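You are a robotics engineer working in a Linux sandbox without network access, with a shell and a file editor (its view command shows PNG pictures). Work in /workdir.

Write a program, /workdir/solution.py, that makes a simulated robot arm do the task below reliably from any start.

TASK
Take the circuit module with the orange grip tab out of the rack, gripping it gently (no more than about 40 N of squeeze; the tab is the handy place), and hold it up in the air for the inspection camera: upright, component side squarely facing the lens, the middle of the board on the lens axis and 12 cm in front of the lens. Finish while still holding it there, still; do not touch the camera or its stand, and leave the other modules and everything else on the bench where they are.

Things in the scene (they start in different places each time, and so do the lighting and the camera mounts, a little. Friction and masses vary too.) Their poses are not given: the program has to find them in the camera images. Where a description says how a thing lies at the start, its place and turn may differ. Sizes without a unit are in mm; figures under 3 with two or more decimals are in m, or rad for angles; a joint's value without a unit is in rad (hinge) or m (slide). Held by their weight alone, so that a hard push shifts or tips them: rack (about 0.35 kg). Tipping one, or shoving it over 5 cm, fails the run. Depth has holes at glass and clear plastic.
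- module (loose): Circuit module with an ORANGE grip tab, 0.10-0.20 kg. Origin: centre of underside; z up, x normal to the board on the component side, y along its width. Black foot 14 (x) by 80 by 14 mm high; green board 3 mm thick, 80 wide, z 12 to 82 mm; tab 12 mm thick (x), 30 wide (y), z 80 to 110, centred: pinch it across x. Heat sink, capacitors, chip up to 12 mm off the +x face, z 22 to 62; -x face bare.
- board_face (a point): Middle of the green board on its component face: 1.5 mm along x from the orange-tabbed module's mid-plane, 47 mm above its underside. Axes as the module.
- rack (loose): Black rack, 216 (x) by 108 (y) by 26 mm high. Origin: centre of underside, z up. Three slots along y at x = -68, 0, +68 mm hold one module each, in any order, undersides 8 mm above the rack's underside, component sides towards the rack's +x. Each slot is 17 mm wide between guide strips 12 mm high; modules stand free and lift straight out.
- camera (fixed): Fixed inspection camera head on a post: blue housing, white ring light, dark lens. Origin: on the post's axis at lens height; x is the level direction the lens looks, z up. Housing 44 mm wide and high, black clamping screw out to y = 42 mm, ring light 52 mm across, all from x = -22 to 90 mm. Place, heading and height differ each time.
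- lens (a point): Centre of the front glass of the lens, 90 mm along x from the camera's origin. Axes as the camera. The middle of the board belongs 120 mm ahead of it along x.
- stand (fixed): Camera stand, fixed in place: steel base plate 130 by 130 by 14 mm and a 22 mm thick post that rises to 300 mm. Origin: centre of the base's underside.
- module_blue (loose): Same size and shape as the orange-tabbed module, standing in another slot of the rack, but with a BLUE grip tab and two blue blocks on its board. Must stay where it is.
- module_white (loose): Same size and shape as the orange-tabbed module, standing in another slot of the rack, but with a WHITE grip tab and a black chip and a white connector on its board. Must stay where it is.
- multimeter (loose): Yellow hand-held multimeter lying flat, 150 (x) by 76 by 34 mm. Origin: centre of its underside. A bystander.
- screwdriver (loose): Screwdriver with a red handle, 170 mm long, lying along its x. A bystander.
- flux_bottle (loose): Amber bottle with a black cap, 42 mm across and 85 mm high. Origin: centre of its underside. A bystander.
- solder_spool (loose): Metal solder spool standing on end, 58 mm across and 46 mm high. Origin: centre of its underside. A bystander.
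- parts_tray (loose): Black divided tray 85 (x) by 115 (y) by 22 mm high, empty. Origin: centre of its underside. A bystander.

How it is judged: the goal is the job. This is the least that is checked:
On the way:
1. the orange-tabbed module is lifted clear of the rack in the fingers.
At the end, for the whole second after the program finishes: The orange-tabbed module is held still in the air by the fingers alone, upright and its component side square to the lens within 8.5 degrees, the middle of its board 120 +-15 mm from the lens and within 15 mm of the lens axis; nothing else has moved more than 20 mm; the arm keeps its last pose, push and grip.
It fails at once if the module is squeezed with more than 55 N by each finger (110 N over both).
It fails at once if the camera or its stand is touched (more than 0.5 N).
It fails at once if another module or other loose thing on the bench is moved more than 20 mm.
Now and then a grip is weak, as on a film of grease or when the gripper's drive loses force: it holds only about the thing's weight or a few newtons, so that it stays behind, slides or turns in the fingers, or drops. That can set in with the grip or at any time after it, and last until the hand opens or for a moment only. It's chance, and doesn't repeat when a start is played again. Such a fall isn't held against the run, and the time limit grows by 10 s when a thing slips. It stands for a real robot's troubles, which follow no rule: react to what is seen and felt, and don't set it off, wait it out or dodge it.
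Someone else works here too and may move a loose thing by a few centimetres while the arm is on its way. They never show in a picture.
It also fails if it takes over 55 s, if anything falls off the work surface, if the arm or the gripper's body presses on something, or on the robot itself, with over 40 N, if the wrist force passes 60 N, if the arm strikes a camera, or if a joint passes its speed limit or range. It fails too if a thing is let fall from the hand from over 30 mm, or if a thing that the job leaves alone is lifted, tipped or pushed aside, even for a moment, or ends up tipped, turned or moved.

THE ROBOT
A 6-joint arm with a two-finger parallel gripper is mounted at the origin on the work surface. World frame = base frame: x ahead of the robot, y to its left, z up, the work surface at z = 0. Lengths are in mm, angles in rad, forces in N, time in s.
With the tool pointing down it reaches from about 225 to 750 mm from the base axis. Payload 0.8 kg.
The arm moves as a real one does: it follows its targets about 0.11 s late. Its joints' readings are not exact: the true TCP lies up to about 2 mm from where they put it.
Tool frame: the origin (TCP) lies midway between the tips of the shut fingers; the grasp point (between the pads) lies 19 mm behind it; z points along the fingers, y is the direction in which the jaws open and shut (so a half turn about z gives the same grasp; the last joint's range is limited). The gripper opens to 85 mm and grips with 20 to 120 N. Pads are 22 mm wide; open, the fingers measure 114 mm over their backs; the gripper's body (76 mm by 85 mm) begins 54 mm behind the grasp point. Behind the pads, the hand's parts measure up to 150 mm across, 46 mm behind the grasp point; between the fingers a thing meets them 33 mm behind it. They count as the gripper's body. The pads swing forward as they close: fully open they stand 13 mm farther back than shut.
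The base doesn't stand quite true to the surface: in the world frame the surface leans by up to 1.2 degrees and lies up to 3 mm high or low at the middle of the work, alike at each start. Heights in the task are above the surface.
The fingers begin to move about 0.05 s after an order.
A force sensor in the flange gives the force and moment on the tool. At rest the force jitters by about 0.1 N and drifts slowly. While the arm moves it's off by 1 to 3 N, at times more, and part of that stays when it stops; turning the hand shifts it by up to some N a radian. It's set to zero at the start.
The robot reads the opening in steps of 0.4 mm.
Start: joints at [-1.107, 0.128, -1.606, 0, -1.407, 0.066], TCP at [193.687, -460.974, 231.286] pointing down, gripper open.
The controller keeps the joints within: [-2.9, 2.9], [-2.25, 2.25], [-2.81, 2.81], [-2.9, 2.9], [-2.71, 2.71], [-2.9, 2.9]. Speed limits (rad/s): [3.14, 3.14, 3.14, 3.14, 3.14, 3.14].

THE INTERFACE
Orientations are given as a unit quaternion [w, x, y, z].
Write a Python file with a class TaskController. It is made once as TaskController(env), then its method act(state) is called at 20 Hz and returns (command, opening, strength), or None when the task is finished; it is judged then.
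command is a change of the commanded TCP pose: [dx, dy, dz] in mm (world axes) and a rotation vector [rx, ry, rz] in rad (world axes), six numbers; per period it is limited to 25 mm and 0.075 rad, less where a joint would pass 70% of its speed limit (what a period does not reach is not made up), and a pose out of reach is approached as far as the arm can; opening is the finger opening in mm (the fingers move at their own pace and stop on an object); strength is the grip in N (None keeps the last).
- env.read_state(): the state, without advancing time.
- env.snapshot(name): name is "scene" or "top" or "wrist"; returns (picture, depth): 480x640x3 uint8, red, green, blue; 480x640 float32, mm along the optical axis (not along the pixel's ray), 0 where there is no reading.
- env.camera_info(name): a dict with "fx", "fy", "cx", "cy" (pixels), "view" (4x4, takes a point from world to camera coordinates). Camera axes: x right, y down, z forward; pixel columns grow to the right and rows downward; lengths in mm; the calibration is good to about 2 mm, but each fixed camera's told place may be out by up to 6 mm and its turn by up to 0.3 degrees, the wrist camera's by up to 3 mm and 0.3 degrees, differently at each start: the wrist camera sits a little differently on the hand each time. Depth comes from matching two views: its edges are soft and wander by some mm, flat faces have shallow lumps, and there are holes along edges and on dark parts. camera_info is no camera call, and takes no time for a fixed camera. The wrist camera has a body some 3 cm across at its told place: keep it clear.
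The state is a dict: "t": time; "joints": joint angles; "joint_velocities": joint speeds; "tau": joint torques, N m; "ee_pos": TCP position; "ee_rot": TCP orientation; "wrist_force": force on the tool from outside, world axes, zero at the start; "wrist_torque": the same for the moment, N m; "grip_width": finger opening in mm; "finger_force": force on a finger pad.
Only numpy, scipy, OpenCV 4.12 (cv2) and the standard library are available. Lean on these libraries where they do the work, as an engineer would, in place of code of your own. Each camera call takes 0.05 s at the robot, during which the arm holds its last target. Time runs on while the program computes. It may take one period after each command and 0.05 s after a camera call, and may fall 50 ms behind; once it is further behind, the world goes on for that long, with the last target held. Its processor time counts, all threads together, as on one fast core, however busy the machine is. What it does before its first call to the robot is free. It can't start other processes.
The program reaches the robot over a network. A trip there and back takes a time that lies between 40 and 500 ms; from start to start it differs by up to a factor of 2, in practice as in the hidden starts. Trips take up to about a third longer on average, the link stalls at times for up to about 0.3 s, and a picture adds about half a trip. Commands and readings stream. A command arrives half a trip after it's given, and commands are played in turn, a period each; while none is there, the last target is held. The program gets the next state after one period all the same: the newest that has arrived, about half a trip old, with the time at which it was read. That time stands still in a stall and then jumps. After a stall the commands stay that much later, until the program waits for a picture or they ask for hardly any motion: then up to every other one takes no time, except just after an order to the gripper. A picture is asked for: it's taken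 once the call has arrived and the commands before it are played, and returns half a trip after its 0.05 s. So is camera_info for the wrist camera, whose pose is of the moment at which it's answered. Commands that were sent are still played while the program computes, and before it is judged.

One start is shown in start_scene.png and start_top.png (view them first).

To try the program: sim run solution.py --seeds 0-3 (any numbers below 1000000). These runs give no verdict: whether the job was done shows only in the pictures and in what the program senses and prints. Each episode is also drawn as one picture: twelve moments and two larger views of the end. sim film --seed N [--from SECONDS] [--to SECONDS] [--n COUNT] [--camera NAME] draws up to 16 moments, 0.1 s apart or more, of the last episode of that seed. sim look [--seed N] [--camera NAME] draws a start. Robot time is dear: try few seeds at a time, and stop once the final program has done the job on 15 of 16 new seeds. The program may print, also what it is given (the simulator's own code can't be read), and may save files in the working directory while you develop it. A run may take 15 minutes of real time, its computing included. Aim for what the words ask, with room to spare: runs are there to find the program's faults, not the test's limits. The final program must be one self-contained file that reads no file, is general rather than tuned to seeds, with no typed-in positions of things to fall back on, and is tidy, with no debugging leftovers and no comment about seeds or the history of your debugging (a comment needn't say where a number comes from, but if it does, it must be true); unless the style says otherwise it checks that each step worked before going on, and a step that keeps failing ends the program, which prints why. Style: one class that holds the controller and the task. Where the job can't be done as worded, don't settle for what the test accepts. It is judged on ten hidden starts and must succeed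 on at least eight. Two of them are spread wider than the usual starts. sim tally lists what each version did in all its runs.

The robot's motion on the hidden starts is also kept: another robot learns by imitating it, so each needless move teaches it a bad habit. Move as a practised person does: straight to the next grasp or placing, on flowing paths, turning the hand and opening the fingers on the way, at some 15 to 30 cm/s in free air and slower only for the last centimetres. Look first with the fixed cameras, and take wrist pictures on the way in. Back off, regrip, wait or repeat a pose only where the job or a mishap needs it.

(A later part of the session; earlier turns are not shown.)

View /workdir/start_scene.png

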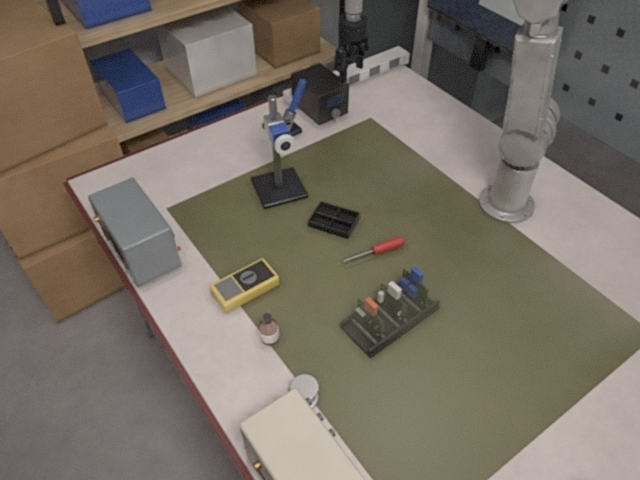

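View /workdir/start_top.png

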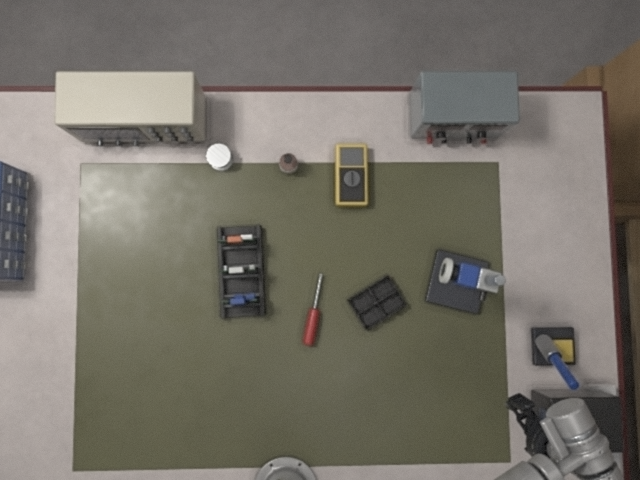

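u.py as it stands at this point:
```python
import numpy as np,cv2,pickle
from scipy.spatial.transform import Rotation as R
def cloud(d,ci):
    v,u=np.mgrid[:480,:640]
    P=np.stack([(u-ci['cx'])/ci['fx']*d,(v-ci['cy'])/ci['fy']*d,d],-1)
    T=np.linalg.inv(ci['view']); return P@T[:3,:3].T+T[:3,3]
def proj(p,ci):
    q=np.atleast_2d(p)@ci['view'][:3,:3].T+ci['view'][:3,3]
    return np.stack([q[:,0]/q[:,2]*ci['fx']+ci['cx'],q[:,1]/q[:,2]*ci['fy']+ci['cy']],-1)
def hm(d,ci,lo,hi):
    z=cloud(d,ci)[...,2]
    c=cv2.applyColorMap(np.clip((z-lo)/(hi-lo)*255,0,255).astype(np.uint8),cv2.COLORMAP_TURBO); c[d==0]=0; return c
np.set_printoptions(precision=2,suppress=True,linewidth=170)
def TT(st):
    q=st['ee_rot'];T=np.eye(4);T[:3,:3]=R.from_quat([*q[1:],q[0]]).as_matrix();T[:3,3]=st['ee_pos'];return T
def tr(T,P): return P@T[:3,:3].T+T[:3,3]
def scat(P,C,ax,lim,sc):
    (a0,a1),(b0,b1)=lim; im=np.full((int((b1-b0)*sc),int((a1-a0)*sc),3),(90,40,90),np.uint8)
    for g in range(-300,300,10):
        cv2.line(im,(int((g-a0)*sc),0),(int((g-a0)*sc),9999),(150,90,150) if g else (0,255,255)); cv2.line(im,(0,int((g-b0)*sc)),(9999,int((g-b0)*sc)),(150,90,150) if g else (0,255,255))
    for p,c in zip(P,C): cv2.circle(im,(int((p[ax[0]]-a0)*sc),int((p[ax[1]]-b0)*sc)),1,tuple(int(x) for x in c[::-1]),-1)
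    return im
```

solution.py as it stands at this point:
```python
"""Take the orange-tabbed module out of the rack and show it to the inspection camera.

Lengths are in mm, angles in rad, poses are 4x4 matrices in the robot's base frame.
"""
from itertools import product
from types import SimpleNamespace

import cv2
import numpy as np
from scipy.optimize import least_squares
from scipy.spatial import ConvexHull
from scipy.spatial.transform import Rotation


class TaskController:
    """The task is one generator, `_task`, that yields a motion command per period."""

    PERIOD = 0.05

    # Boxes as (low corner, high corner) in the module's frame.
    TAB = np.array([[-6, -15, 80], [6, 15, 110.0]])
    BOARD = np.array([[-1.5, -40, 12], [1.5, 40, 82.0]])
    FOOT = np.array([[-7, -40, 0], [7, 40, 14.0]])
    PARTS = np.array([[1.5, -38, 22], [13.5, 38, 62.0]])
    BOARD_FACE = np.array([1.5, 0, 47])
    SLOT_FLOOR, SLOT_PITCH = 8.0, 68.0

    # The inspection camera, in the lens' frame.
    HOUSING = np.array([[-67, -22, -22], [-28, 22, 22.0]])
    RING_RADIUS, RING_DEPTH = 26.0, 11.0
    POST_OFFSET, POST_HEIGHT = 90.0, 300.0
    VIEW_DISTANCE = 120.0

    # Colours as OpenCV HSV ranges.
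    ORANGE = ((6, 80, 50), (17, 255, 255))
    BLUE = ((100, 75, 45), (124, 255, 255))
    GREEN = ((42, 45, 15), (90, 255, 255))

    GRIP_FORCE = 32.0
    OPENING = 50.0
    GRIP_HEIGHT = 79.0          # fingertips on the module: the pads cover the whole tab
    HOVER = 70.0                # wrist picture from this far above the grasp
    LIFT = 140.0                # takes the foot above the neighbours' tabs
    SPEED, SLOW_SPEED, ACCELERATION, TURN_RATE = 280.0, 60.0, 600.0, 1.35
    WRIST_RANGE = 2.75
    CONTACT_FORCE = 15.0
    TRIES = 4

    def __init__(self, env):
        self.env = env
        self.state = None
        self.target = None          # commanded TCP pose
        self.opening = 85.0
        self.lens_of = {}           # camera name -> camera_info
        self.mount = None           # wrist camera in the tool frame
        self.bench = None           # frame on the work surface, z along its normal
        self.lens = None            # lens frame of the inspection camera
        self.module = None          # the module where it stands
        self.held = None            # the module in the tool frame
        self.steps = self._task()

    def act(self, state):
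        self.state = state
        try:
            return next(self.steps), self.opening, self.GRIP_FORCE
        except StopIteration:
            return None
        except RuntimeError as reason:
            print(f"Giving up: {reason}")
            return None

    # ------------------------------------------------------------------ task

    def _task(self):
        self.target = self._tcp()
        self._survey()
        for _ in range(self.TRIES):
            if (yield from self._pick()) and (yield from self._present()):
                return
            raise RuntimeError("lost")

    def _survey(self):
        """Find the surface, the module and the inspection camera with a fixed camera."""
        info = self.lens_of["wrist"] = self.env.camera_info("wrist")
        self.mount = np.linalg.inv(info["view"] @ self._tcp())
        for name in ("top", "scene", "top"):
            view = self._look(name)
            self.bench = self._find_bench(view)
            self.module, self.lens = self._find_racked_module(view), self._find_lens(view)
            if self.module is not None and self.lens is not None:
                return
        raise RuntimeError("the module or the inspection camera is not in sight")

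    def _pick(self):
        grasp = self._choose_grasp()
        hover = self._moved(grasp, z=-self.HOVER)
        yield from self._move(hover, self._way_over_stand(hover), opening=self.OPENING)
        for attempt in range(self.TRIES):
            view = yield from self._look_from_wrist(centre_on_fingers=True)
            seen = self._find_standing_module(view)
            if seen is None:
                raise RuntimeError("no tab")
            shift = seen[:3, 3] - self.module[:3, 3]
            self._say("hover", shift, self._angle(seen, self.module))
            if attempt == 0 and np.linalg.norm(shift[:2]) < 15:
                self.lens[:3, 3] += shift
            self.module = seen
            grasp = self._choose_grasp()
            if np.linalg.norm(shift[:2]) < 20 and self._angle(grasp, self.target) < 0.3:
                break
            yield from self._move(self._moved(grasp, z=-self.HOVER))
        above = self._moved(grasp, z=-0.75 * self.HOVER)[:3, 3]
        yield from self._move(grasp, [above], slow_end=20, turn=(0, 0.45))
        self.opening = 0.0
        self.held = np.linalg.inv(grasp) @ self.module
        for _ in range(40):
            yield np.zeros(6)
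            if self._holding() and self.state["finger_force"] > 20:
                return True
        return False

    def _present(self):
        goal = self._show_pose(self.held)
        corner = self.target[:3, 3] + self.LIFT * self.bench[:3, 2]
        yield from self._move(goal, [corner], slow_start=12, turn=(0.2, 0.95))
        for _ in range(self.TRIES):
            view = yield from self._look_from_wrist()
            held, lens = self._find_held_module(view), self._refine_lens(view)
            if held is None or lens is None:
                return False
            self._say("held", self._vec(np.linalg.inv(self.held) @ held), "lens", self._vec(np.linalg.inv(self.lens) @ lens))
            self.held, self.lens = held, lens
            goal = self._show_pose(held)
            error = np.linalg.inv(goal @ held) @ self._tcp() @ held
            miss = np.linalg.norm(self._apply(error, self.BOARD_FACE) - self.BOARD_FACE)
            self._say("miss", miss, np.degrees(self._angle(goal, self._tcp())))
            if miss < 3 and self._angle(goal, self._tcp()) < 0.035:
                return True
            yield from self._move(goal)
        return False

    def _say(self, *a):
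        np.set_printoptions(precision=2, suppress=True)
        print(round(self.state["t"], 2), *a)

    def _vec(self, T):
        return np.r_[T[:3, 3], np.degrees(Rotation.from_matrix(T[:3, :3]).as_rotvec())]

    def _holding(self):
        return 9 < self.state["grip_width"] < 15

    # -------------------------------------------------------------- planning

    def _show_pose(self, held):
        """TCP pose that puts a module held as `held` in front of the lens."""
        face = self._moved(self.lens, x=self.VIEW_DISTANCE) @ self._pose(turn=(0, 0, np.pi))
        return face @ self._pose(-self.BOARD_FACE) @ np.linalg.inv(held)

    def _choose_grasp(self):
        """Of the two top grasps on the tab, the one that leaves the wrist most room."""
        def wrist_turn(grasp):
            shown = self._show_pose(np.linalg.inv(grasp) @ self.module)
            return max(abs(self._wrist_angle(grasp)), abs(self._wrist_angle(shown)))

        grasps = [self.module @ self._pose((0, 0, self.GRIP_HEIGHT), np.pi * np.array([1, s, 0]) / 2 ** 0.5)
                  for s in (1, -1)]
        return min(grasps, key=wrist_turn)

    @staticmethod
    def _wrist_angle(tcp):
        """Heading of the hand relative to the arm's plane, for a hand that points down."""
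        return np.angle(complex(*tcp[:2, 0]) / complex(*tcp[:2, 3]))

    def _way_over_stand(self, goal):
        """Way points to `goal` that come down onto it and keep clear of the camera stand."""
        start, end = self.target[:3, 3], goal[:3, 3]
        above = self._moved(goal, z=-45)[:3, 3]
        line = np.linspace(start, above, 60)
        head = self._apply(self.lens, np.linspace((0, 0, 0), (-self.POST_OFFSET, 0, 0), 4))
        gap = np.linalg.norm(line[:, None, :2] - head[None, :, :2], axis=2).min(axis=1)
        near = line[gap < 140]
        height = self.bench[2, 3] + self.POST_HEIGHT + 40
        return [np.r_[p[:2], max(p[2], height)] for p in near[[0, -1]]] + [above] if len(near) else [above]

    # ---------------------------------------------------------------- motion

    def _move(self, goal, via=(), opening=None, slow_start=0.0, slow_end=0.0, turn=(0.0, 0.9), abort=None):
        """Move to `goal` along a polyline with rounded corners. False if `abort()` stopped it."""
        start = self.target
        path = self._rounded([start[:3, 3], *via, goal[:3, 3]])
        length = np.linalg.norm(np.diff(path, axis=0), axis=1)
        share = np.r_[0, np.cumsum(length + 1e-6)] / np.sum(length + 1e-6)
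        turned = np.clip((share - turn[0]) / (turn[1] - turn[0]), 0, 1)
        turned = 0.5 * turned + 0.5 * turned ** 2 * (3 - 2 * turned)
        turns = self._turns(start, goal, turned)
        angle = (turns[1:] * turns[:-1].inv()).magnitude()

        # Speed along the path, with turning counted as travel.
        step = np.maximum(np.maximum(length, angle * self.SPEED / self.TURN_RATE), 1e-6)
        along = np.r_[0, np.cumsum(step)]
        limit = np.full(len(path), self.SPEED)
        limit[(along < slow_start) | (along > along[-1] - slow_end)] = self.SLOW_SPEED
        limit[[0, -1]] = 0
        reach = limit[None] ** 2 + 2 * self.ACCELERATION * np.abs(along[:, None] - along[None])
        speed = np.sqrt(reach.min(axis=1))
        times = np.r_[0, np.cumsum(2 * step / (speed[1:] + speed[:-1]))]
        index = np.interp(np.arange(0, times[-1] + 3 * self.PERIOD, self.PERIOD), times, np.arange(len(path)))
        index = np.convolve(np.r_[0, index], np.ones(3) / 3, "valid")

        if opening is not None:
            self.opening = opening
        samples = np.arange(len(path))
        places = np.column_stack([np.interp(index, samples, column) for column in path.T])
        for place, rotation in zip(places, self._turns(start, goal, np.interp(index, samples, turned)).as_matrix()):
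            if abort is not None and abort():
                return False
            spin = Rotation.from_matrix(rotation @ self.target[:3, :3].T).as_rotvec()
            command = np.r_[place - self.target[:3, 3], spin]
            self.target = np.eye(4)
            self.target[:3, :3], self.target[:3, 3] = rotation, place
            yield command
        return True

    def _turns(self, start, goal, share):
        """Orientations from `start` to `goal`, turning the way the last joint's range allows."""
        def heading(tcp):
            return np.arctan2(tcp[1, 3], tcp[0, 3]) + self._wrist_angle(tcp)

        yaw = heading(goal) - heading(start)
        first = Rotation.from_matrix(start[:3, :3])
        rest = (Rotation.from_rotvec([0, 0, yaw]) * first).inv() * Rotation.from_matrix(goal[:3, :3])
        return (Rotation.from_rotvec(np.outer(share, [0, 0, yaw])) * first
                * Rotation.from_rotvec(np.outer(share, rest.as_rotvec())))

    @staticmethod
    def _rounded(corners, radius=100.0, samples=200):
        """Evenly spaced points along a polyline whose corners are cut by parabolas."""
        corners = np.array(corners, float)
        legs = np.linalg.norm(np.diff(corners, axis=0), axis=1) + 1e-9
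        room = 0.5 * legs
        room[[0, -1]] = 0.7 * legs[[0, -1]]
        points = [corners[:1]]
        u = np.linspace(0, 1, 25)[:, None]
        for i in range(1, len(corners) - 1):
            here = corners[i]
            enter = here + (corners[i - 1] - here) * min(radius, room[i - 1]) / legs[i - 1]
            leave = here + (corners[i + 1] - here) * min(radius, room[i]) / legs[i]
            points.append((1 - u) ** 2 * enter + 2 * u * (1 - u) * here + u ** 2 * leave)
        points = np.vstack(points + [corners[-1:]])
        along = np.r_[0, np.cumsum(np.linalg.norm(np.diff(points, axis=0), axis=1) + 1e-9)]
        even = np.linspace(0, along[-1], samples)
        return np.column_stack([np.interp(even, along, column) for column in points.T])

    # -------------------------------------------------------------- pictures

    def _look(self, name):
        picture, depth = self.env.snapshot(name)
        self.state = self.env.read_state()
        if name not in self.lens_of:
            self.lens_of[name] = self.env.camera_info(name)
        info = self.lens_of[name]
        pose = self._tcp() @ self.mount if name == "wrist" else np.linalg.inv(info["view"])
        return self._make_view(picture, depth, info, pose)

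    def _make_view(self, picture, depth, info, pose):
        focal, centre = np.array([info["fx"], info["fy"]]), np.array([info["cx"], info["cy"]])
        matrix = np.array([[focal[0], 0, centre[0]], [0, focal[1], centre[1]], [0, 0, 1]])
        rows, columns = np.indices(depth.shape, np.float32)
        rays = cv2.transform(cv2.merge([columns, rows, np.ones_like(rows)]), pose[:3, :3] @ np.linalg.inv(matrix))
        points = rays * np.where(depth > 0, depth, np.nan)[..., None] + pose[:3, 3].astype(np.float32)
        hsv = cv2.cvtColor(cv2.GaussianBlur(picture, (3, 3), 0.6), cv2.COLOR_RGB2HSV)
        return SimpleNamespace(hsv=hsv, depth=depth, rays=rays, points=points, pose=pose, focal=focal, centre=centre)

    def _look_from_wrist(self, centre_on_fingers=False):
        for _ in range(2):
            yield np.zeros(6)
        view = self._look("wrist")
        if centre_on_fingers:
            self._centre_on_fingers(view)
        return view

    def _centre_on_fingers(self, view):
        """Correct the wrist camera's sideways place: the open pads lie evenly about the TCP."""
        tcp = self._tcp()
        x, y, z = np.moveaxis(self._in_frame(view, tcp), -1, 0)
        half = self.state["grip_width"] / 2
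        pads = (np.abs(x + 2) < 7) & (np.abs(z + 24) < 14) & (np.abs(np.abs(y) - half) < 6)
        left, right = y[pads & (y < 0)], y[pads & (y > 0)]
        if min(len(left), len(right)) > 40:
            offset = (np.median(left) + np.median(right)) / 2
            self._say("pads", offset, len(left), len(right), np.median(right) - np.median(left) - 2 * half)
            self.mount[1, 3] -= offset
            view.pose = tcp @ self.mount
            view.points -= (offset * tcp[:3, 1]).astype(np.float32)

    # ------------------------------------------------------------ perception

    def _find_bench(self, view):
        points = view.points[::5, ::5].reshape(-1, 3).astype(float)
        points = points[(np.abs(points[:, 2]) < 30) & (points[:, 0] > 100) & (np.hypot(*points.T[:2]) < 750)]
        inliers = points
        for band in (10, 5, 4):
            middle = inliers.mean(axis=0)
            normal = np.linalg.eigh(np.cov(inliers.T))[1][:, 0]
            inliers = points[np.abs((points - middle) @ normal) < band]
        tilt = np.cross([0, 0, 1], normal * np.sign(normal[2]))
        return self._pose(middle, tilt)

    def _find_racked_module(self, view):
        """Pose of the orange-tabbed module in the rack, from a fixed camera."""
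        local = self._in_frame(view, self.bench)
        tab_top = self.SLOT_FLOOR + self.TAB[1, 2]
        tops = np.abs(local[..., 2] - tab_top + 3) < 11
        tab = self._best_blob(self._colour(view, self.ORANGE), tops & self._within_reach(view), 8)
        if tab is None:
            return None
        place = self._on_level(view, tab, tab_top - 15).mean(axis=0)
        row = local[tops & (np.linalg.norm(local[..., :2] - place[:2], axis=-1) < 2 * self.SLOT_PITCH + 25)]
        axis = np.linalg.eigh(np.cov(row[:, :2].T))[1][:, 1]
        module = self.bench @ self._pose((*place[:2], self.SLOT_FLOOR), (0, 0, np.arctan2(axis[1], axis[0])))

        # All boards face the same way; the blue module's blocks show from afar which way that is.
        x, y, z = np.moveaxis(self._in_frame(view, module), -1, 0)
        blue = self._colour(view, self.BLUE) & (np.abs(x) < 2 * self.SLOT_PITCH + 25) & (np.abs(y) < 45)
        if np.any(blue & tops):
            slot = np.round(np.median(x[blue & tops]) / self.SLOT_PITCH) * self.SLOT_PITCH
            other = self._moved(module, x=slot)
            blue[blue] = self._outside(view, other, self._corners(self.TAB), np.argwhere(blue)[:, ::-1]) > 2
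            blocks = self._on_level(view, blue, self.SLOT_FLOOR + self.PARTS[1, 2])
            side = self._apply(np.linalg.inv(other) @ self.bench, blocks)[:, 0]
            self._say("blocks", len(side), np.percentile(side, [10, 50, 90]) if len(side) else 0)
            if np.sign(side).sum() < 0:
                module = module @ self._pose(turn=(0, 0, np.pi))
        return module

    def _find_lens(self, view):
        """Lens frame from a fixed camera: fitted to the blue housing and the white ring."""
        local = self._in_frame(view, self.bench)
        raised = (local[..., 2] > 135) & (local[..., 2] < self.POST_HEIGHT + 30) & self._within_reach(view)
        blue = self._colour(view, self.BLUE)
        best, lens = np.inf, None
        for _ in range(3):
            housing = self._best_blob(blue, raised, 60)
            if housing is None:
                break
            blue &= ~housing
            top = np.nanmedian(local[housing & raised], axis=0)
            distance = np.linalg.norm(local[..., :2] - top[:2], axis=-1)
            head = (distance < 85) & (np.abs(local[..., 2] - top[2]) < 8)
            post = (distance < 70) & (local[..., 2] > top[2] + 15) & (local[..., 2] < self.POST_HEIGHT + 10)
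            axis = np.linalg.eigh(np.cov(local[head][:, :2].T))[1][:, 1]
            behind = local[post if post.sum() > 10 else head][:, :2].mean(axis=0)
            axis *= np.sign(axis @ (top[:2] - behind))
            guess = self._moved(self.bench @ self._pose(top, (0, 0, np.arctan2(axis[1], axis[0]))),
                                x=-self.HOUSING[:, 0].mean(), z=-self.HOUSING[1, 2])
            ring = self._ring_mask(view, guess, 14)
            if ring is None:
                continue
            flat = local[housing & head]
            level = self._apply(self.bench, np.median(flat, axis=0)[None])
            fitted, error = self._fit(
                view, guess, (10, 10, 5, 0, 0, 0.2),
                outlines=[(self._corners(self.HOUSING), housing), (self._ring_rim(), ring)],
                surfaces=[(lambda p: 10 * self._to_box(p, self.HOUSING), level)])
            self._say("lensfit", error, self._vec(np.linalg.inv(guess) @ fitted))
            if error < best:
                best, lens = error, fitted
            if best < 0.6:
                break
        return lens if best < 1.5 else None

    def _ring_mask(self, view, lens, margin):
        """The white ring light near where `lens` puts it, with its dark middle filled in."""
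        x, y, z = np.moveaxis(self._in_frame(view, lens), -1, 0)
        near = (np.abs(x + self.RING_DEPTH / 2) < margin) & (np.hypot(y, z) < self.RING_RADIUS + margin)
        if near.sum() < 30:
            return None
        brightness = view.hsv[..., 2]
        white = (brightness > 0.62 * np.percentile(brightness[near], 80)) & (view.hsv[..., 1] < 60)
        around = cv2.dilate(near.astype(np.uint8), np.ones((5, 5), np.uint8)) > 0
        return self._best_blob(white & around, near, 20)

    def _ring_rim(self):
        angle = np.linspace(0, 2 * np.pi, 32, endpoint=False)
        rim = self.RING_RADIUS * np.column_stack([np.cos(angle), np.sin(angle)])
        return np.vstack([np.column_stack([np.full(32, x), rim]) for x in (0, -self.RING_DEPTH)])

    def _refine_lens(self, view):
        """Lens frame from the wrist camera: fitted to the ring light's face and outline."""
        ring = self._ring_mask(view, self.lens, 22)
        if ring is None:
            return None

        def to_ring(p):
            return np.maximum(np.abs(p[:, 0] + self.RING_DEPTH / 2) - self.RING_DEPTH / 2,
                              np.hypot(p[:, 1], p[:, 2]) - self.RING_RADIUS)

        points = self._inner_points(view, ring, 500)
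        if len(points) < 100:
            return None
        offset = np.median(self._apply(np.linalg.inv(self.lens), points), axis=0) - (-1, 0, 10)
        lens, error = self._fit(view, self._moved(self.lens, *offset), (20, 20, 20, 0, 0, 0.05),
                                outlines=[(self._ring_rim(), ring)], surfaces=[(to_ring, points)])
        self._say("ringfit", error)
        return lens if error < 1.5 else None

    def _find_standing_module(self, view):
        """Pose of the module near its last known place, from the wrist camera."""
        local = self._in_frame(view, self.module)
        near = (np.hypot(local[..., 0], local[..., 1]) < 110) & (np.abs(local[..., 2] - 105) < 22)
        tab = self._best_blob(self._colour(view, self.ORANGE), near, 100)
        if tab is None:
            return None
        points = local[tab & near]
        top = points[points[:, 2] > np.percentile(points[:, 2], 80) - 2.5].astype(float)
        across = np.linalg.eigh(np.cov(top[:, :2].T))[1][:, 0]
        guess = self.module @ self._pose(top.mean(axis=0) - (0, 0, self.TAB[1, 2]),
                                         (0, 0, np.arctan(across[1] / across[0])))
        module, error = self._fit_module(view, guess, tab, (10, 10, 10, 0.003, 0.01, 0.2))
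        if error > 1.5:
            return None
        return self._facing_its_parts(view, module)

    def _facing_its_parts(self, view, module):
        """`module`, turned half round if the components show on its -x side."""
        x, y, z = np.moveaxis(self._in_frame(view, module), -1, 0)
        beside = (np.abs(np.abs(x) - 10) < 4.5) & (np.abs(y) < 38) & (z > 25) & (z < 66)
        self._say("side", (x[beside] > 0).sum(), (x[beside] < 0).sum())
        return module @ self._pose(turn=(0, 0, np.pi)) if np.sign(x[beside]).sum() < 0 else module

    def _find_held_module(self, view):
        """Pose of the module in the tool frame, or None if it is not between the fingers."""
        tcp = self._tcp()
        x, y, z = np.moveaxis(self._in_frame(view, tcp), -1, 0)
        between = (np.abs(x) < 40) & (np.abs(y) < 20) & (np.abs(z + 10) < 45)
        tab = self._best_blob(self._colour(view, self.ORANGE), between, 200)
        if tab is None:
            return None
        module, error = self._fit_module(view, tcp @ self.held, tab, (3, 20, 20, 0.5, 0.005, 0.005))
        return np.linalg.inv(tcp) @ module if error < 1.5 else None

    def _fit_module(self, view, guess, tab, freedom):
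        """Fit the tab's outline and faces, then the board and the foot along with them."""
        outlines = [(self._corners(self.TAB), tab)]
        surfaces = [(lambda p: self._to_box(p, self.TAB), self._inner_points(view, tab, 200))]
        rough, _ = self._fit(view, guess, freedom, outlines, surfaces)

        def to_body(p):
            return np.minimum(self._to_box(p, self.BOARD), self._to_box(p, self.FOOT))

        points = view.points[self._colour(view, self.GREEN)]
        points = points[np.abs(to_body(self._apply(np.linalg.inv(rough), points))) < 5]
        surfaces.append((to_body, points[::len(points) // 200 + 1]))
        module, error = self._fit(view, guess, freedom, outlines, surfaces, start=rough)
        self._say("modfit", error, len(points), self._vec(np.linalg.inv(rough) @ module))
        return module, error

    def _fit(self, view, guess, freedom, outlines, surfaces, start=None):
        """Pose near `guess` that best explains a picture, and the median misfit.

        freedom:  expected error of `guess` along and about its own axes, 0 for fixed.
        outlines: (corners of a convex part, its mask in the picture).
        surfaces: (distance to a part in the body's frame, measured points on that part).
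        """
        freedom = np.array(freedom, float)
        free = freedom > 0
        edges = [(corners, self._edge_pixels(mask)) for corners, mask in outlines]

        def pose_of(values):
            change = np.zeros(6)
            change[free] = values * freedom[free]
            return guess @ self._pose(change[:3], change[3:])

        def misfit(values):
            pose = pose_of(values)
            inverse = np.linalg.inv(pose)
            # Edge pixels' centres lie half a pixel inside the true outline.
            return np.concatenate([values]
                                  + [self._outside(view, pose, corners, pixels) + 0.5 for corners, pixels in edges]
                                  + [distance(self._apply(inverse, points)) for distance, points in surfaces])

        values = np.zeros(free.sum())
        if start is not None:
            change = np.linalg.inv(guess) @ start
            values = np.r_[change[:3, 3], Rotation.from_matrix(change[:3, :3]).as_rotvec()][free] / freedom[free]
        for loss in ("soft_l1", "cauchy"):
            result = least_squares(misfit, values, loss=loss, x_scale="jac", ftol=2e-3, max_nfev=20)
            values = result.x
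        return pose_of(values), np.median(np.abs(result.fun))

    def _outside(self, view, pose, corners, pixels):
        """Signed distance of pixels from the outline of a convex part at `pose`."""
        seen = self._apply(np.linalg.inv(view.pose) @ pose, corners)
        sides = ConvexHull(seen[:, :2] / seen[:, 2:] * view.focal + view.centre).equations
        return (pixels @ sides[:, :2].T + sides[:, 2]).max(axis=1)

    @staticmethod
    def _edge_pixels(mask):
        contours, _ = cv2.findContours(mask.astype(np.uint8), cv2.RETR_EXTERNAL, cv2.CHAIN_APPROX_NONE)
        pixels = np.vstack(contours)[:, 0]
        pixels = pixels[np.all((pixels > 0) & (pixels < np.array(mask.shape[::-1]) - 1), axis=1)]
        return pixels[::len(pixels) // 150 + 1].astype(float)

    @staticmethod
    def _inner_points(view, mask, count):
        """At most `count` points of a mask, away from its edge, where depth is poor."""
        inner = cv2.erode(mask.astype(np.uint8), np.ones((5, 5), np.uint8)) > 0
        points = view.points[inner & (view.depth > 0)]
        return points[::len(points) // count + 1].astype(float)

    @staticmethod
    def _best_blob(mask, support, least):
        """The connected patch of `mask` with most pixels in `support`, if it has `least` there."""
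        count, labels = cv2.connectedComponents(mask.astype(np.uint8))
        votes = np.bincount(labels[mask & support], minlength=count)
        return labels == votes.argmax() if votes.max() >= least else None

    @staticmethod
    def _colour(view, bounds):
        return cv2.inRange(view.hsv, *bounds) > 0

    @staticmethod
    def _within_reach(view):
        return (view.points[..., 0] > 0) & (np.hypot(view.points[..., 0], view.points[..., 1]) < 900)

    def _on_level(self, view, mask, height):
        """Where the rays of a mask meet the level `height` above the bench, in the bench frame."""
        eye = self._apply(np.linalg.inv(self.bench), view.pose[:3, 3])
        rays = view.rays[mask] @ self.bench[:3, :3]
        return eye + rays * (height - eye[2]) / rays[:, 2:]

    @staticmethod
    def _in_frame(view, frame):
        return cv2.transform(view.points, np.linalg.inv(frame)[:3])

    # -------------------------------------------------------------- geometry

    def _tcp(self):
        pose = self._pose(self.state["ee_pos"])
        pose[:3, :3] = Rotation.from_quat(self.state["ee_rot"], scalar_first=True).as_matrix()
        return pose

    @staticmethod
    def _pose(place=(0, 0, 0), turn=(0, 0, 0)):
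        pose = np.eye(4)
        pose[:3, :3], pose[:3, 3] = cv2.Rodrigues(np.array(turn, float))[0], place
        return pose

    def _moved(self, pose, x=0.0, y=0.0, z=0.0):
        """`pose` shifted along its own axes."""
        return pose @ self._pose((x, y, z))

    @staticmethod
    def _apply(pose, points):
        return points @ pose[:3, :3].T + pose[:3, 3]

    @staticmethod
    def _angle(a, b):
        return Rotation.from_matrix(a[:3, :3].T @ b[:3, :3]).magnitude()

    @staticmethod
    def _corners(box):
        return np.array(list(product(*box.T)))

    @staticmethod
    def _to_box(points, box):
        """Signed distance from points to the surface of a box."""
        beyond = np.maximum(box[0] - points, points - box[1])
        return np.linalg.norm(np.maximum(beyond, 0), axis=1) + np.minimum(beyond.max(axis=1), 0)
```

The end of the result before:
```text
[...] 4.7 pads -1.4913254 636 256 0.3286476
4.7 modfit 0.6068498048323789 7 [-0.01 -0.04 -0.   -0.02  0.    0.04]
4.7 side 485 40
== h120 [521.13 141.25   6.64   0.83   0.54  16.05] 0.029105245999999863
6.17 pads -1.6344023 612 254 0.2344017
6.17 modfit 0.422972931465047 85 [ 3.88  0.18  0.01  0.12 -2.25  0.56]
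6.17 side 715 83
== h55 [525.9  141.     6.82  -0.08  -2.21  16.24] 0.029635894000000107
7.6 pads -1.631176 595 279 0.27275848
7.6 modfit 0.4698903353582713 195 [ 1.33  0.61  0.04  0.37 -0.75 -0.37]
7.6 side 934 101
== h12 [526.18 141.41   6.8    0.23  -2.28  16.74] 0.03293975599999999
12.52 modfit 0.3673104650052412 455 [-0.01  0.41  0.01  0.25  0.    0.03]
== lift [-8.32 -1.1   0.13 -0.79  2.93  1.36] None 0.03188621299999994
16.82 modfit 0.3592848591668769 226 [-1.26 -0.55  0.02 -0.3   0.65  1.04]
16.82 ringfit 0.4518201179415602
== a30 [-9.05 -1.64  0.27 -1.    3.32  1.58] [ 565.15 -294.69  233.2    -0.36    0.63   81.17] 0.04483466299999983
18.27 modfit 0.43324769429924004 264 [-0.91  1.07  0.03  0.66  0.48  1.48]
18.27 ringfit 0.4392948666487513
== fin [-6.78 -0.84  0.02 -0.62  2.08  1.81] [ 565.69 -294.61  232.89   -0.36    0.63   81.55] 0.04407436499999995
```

```bash
cd /workdir; python3 - <<'E'
s=open('solution.py').read()
s=s.replace("(10, 10, 10, 0.003, 0.01, 0.2)","(10, 10, 10, 0, 0, 0.2)").replace("(3, 20, 20, 0.5, 0.005, 0.005)","(3, 20, 20, 0.5, 0, 0)")
s=s.replace("""        yield from self._move(goal, [corner], slow_start=12, turn=(0.2, 0.95))
""","""        if not (yield from self._move(goal, [corner], slow_start=12, turn=(0.2, 0.95), abort=lambda: not self._holding())):
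            return False
""")
s=s.replace('''            raise RuntimeError("lost")''','''            for _ in range(15):
                yield np.zeros(6)
            for n in ("wrist", "top", "scene"):
                self._look(n)
            raise RuntimeError("lost")''')
open('solution.py','w').write(s)
E
cat > rec_tail.py <<'E'

import pickle as _pk, os as _os
_Base = TaskController
class TaskController(_Base):
    def __init__(s, env):
        s._log=[]; s._pics=[]; super().__init__(env)
    def _make_view(s, picture, depth, info, pose):
        s._pics.append((picture, depth, dict(info, view=np.linalg.inv(pose)), s.state))
        return super()._make_view(picture, depth, info, pose)
    def act(s, st):
        r=super().act(st); s._log.append((st, s.target, s.opening))
        if r is None:
            key=int(abs(s._pics[0][2]['view'][0,3])*1000)
            print('rec',key, 'force max',round(max(x[0]['finger_force'] for x in s._log),1),'end',round(st['finger_force'],1))
            _pk.dump((s._pics,s._log,dict(lens=s.lens,held=s.held,module=s.module,bench=s.bench)),open(f'/workdir/data/r{key}.pkl','wb'))
        return r
E
cat solution.py rec_tail.py > dev.py; sim run dev.py --seeds 2-7
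```

```text
seed 2: ran (11.9 s, 0.17 s of it while the program computed)
  peaks (forces smoothed over 0.04 s; joint_speed as a share of its limit): {'wrist_N': 2.55, 'joint_speed': 0.23}
  printed:
    0.56 blocks 39 [-10.19  -6.55  -2.78]
    0.56 lensfit 0.38241782915014255 [-1.99 -0.77  0.38 -0.   -0.    4.94]
    4.73 pads 0.8347683 650 337 -0.27137375
    4.73 modfit 0.38620105995600795 271 [ 0.09  0.02 -0.    0.    0.   -0.59]
    4.73 side 1129 35
    4.73 hover [-9.34 -5.65  0.53] 0.021752518330776245
    9.55 modfit 0.3837215567774592 579 [0.01 0.55 0.05 0.33 0.   0.  ]
    9.55 ringfit 0.4214277310126988
    9.55 held [-0.18  0.65 -0.1  -0.17  0.    0.  ] lens [ 6.06  0.71  1.82  0.   -0.   -0.41]
    9.55 miss 5.763891018743532 0.4758096732071972
    10.44 modfit 0.40384112828512286 551 [-0.01  1.4   0.07  0.84  0.    0.  ]
    10.44 ringfit 0.41946063013330104
    10.44 held [0.04 0.03 0.04 0.01 0.   0.  ] lens [ 0.29  0.39 -0.03 -0.   -0.    0.17]
    10.44 miss 1.3915676369582004 0.18569588965505254
    rec 74646 force max 36.1 end 35.3
seed 3: ran (11.96 s, 0.18 s of it while the program computed)
  peaks (forces smoothed over 0.04 s; joint_speed as a share of its limit): {'wrist_N': 3.2, 'joint_speed': 0.29}
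  printed:
    0.58 blocks 81 [-13.95  -9.66  -3.03]
    0.58 lensfit 0.4994522226059246 [-1.97  0.47  0.58 -0.    0.    5.39]
    4.54 pads 0.57891655 709 283 -0.06379318
    4.54 modfit 0.5161421090946092 232 [-0.1  -0.04  0.07 -0.   -0.    0.73]
    4.54 side 1011 32
    4.54 hover [-0.47  1.33 -5.97] 0.02091875059679103
    9.51 modfit 0.41760894895610523 471 [0.07 1.08 0.02 0.64 0.   0.  ]
    9.51 ringfit 0.3892869648330617
    9.51 held [ 0.03  1.12 -0.24 -0.07  0.    0.  ] lens [ 0.8   1.76  0.61  0.   -0.    1.65]
    9.51 miss 6.371850357972285 1.5977131832125855
    10.5 modfit 0.4481868335415129 437 [ 0.06  1.15  0.08  0.72  0.   -0.  ]
    10.5 ringfit 0.3992671275801172
    10.5 held [0.01 0.1  0.13 0.06 0.   0.  ] lens [ 0.9   0.4   0.26 -0.    0.   -0.21]
    10.5 miss 1.5982472107869834 0.2143769099997168
    rec 50758 force max 36.7 end 35.9
seed 4: ran (11.77 s, 0.18 s of it while the program computed)
  peaks (forces smoothed over 0.04 s; joint_speed as a share of its limit): {'wrist_N': 3.67, 'joint_speed': 0.22}
  printed:
    0.71 blocks 28 [-10.47  -7.31  -4.08]
    0.71 lensfit 0.5403869249403783 [-3.33  1.34  0.3  -0.    0.    5.58]
    4.64 pads 0.52732086 729 314 -0.16627121
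    4.64 modfit 0.4368516502019669 68 [-0.02  0.02  0.02  0.   -0.   -0.52]
    4.64 side 813 31
    4.64 hover [ 3.5  -1.07 -3.86] 0.049793518969196954
    9.31 modfit 0.4727015465135054 296 [-0.07  0.88 -0.01  0.53  0.   -0.  ]
    9.31 ringfit 0.5119253096458038
    9.31 held [-0.58  0.02  0.13 -0.55 -0.   -0.  ] lens [ 0.39 -3.52  2.12 -0.    0.   -0.97]
    9.31 miss 5.006654110283356 1.127491168664674
    10.28 modfit 0.4900864690706612 321 [ 0.06  0.88 -0.03  0.52  0.   -0.  ]
    10.28 ringfit 0.4821967812428092
    10.28 held [-0.03  1.33 -0.23  0.8   0.    0.  ] lens [ 0.36 -0.08 -0.05 -0.   -0.   -0.21]
    10.28 miss 1.2606518753464548 0.8469022461008303
    rec 50249 force max 36.0 end 35.2
seed 5: ran (11.87 s, 0.15 s of it while the program computed)
  peaks (forces smoothed over 0.04 s; joint_speed as a share of its limit): {'wrist_N': 2.31, 'joint_speed': 0.3}
  printed:
    0.87 blocks 43 [-10.37  -6.42  -2.43]
    0.87 lensfit 0.6397544263925852 [-2.57 -1.88  0.52  0.    0.   -0.41]
    5.49 pads 1.2153902 619 267 -0.27498245
    5.49 modfit 0.3997667771249098 290 [ 0.02  0.    0.01 -0.   -0.    0.15]
    5.49 side 932 31
    5.49 hover [-1.14 -1.07 -1.69] 0.012415370993431003
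    10.28 modfit 0.42914937835161027 515 [-0.04  0.26  0.01  0.16 -0.    0.  ]
    10.28 ringfit 0.3959762839972427
    10.28 held [-0.03  0.84  0.73 -0.18 -0.    0.  ] lens [ 0.26 -4.44  3.03 -0.   -0.    1.32]
    10.28 miss 1.7298158619530892 1.296978719256766
    rec 53912 force max 36.5 end 35.9
seed 6: ran (12.27 s, 0.11 s of it while the program computed)
  peaks (forces smoothed over 0.04 s; joint_speed as a share of its limit): {'wrist_N': 3.68, 'joint_speed': 0.23}
  printed:
    0.57 blocks 13 [-9.31 -7.12 -6.09]
    0.57 lensfit 0.4944260272741303 [-1.08 -1.58  0.37  0.   -0.   -2.44]
    4.91 pads 1.2477083 599 353 -0.41315842
    4.91 modfit 0.6233800141958739 247 [ 0.01  0.04  0.09 -0.   -0.    0.26]
    4.91 side 861 37
    4.91 hover [ 3.32 -0.25 -0.99] 0.03782235827033737
    9.9 modfit 0.38966910992735393 436 [-0.03  0.94  0.06  0.61  0.    0.  ]
    9.9 ringfit 0.4182021202512942
    9.9 held [ 0.44  1.13  0.02  0.02 -0.   -0.  ] lens [ 2.3   0.9  -0.1   0.    0.    0.41]
    9.9 miss 4.17554326541642 0.37228010258967853
    10.8 modfit 0.41348705705802047 437 [-0.03  1.55  0.11  0.97  0.   -0.  ]
    10.8 ringfit 0.4475935208652402
    10.8 held [-0.01 -0.34 -0.   -0.21  0.    0.  ] lens [ 0.32 -0.09  0.24  0.    0.   -0.24]
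    10.8 miss 1.1127596859025086 0.2747770794653944
    rec 74733 force max 36.2 end 35.4
seed 7: ran (11.84 s, 0.06 s of it while the program computed)
  peaks (forces smoothed over 0.04 s; joint_speed as a share of its limit): {'wrist_N': 2.58, 'joint_speed': 0.32}
  printed:
    0.71 blocks 88 [-16.53 -12.16  -3.92]
    0.71 lensfit 0.5859138259202155 [-2.66 -1.48  0.58  0.   -0.    3.58]
    4.74 pads -0.47631264 742 256 -0.06463623
    4.74 modfit 0.4126362923921789 346 [-0.01 -0.01  0.04 -0.   -0.    0.02]
    4.74 side 977 46
    4.74 hover [ 1.57 -0.62 -2.17] 0.005617914739609469
    9.37 modfit 0.38568647097804387 547 [-0.01  1.    0.05  0.6  -0.    0.  ]
    9.37 ringfit 0.3618552417839993
    9.37 held [ 0.05  1.11 -0.05 -0.14  0.    0.  ] lens [ 2.37  3.58  3.27 -0.    0.    1.88]
    9.37 miss 9.495930274087765 1.8370362376056997
    10.41 modfit 0.3750773009351036 673 [-0.02  0.21  0.01  0.14  0.    0.  ]
    10.41 ringfit 0.37431611805992304
    10.41 held [ 0.01 -0.45  0.12 -0.29  0.   -0.  ] lens [0.47 0.13 0.06 0.   0.   0.21]
    10.41 miss 1.4102375300503298 0.30183829104232673
    rec 55947 force max 36.5 end 35.4
seed 2 drawn, picture: /workdir/pics/film_12_2.png
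seed 3 drawn, picture: /workdir/pics/film_12_3.png
seed 4 drawn, picture: /workdir/pics/film_12_4.png
seed 5 drawn, picture: /workdir/pics/film_12_5.png
seed 6 drawn, picture: /workdir/pics/film_12_6.png
seed 7 drawn, picture: /workdir/pics/film_12_7.png
6 run
```

```bash
cd /workdir; cat > drop1.py <<'E'

_B2 = TaskController
class TaskController(_B2):
    def _say(s,*a): pass
    def _task(s):
        s.target = s._tcp(); s._survey()
        yield from s._pick()
        goal = s._show_pose(s.held); corner = s.target[:3, 3] + s.LIFT * s.bench[:3, 2]
        n=[14,22,30,44][int(abs(s._pics[0][2]['view'][0,3])*1000)%4]; print('drop at',n)
        for i,c in enumerate(s._move(goal, [corner], slow_start=12, turn=(0.2, 0.95))):
            if i==n: s.opening=16
            yield c
            if i==n+10: break
        s.opening=50
        for _ in range(15): yield np.zeros(6)
        for n in ("wrist", "top", "scene"): s._look(n)
        T=s.target.copy(); T[:3,3]=(450,50,260)
        yield from s._move(T)
        yield from s._look_from_wrist()
        for rv in ((.6,0,0),(0,.6,0),(-.6,-.2,0)):
            G=T.copy(); G[:3,:3]=Rotation.from_rotvec(rv).as_matrix()@T[:3,:3]
            yield from s._move(G)
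E
cat solution.py rec_tail.py drop1.py > dev.py; sim run dev.py --seeds 8-10
```

```text
seed 8: ran (17.25 s, 0.11 s of it while the program computed)
  peaks (forces smoothed over 0.04 s; joint_speed as a share of its limit): {'wrist_N': 3.68, 'joint_speed': 0.37}
  printed:
    drop at 22
    rec 87869 force max 37.2 end 0.0
seed 9: ran (19.0 s, 0.06 s of it while the program computed)
  peaks (forces smoothed over 0.04 s; joint_speed as a share of its limit): {'wrist_N': 3.76, 'joint_speed': 0.37}
  printed:
    drop at 30
    rec 41686 force max 37.0 end 0.0
seed 10: ran (19.57 s, 0.07 s of it while the program computed)
  peaks (forces smoothed over 0.04 s; joint_speed as a share of its limit): {'wrist_N': 2.32, 'joint_speed': 0.37}
  printed:
    drop at 44
    rec 82015 force max 35.7 end 0.0
seed 8 drawn, picture: /workdir/pics/film_15_8.png
seed 9 drawn, picture: /workdir/pics/film_15_9.png
seed 10 drawn, picture: /workdir/pics/film_15_10.png
3 run
```

```bash
cd /workdir; cat > a3.py <<'E'
from u import *
from scipy.optimize import least_squares
rows=[];S=[]
for k in (87869,41686,82015):
    P,L,_=pickle.load(open(f'data/r{k}.pkl','rb')); S+=[x[0] for x in L[::3]]
    rows.append(np.hstack([P[i][0][...,::-1] for i in (2,4,5)]))
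cv2.imwrite('m.png',np.vstack(rows))
Q=np.array([s['joints'] for s in S]);T=np.array([TT(s) for s in S]);print(Q.min(0),Q.max(0))
def fk(q,p,sg):
    ax=np.array([[0,0,1],[0,1,0],[0,-1,0],[0,0,sg[0]],[0,-1,0],[0,0,sg[1]]])
    off=[[0,0,p[0]],[p[1],0,0],[p[2],p[3],p[4]],[p[5],0,0],[p[6],p[7],p[8]],[p[9],0,0]]
    r=R.identity(len(q));x=np.zeros((len(q),3))
    for i in range(6):
        x=x+r.apply(off[i]); r=r*R.from_rotvec(np.outer(q[:,i],ax[i]))
    return x+r.apply([0,0,p[10]]),r
for sg in ((1,1),(1,-1),(-1,1),(-1,-1)):
    r=fk(Q,np.zeros(11),sg)[1]; e=r.inv()*R.from_matrix(T[:,:3,:3]); m=e.mean()
    f=least_squares(lambda p:(fk(Q,p,sg)[0]-T[:,:3,3]).ravel(),np.zeros(11))
    print(sg,m.as_rotvec(),(e*m.inv()).magnitude().max(),f.x,abs(f.fun).max())
E
python3 a3.py
```

View /workdir/m.png

```text
[-1.11 -0.36 -2.08 -0.45 -2.04 -1.42] [ 0.58  0.73 -1.03  0.57 -1.08  0.28]
(1, 1) [ 0.   -0.    3.14] 7.558443715592448e-16 [247.17   0.     0.    10.86 364.58  -0.     0.   -43.7  458.46   0.   302.71] 1.6768808563938364e-11
(1, -1) [0.   0.   1.86] 1.8477926867278307 [247.17  -0.     0.    10.86 364.58   0.    -0.   -43.7  458.46  -0.   302.71] 5.9685589803848416e-12
(-1, 1) [-0.07  0.07  3.13] 1.0963817872900818 [ 242.45   13.34    6.7    34.69  364.82  580.54 -583.57  -67.39  450.33   12.22  299.45] 98.89389961763374
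(-1, -1) [-0.    0.09  1.85] 2.032444109459174 [ 242.45   13.34    6.7    34.69  364.82  580.54 -583.57  -67.39  450.33   12.22  299.45] 98.89389733601763
```

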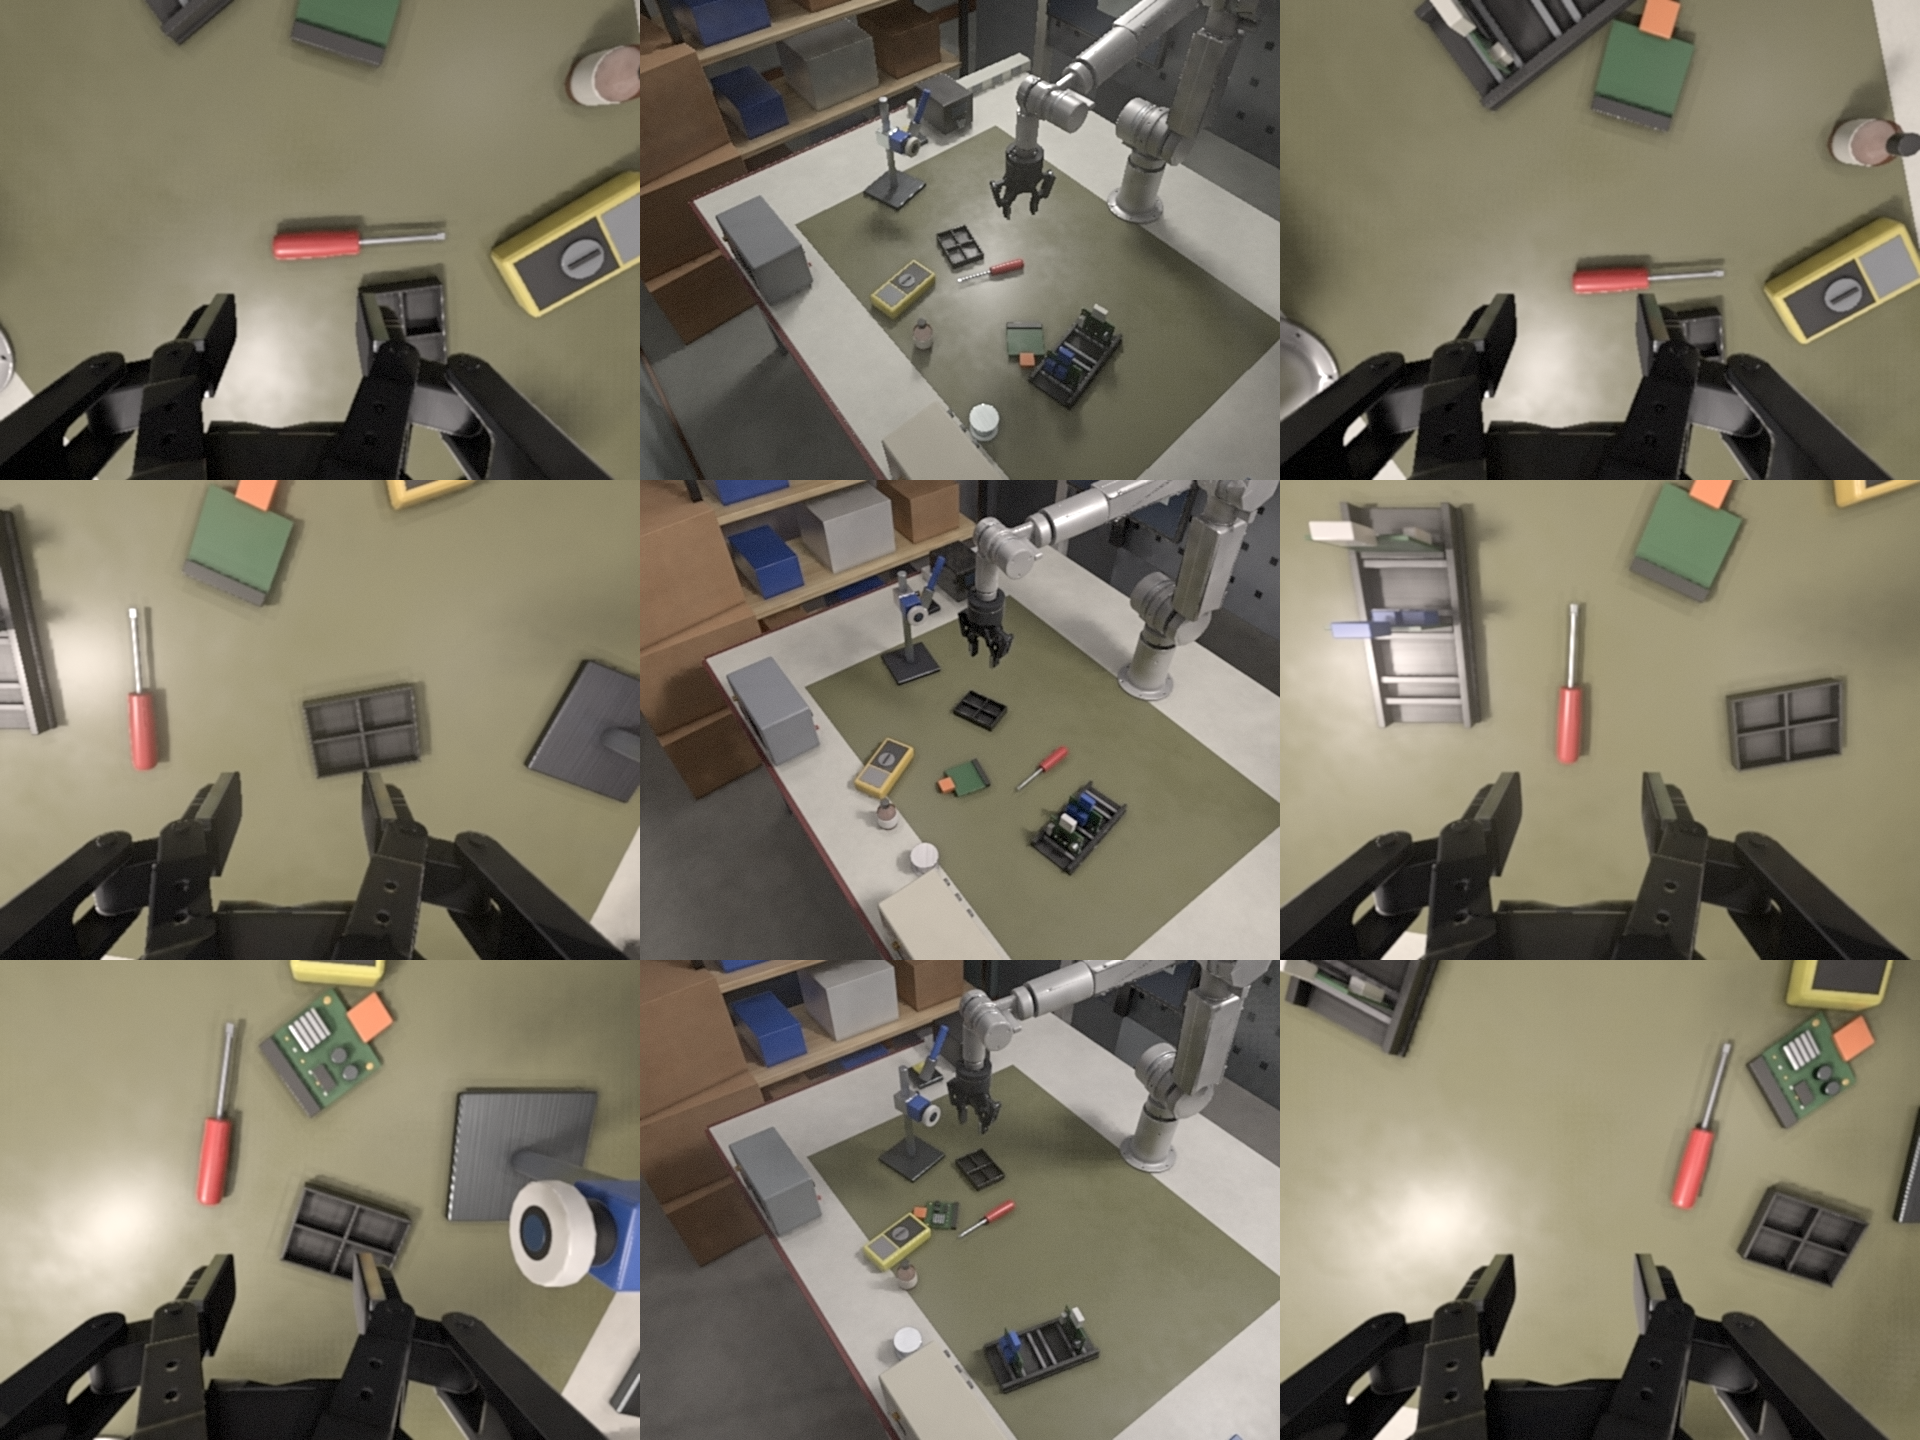

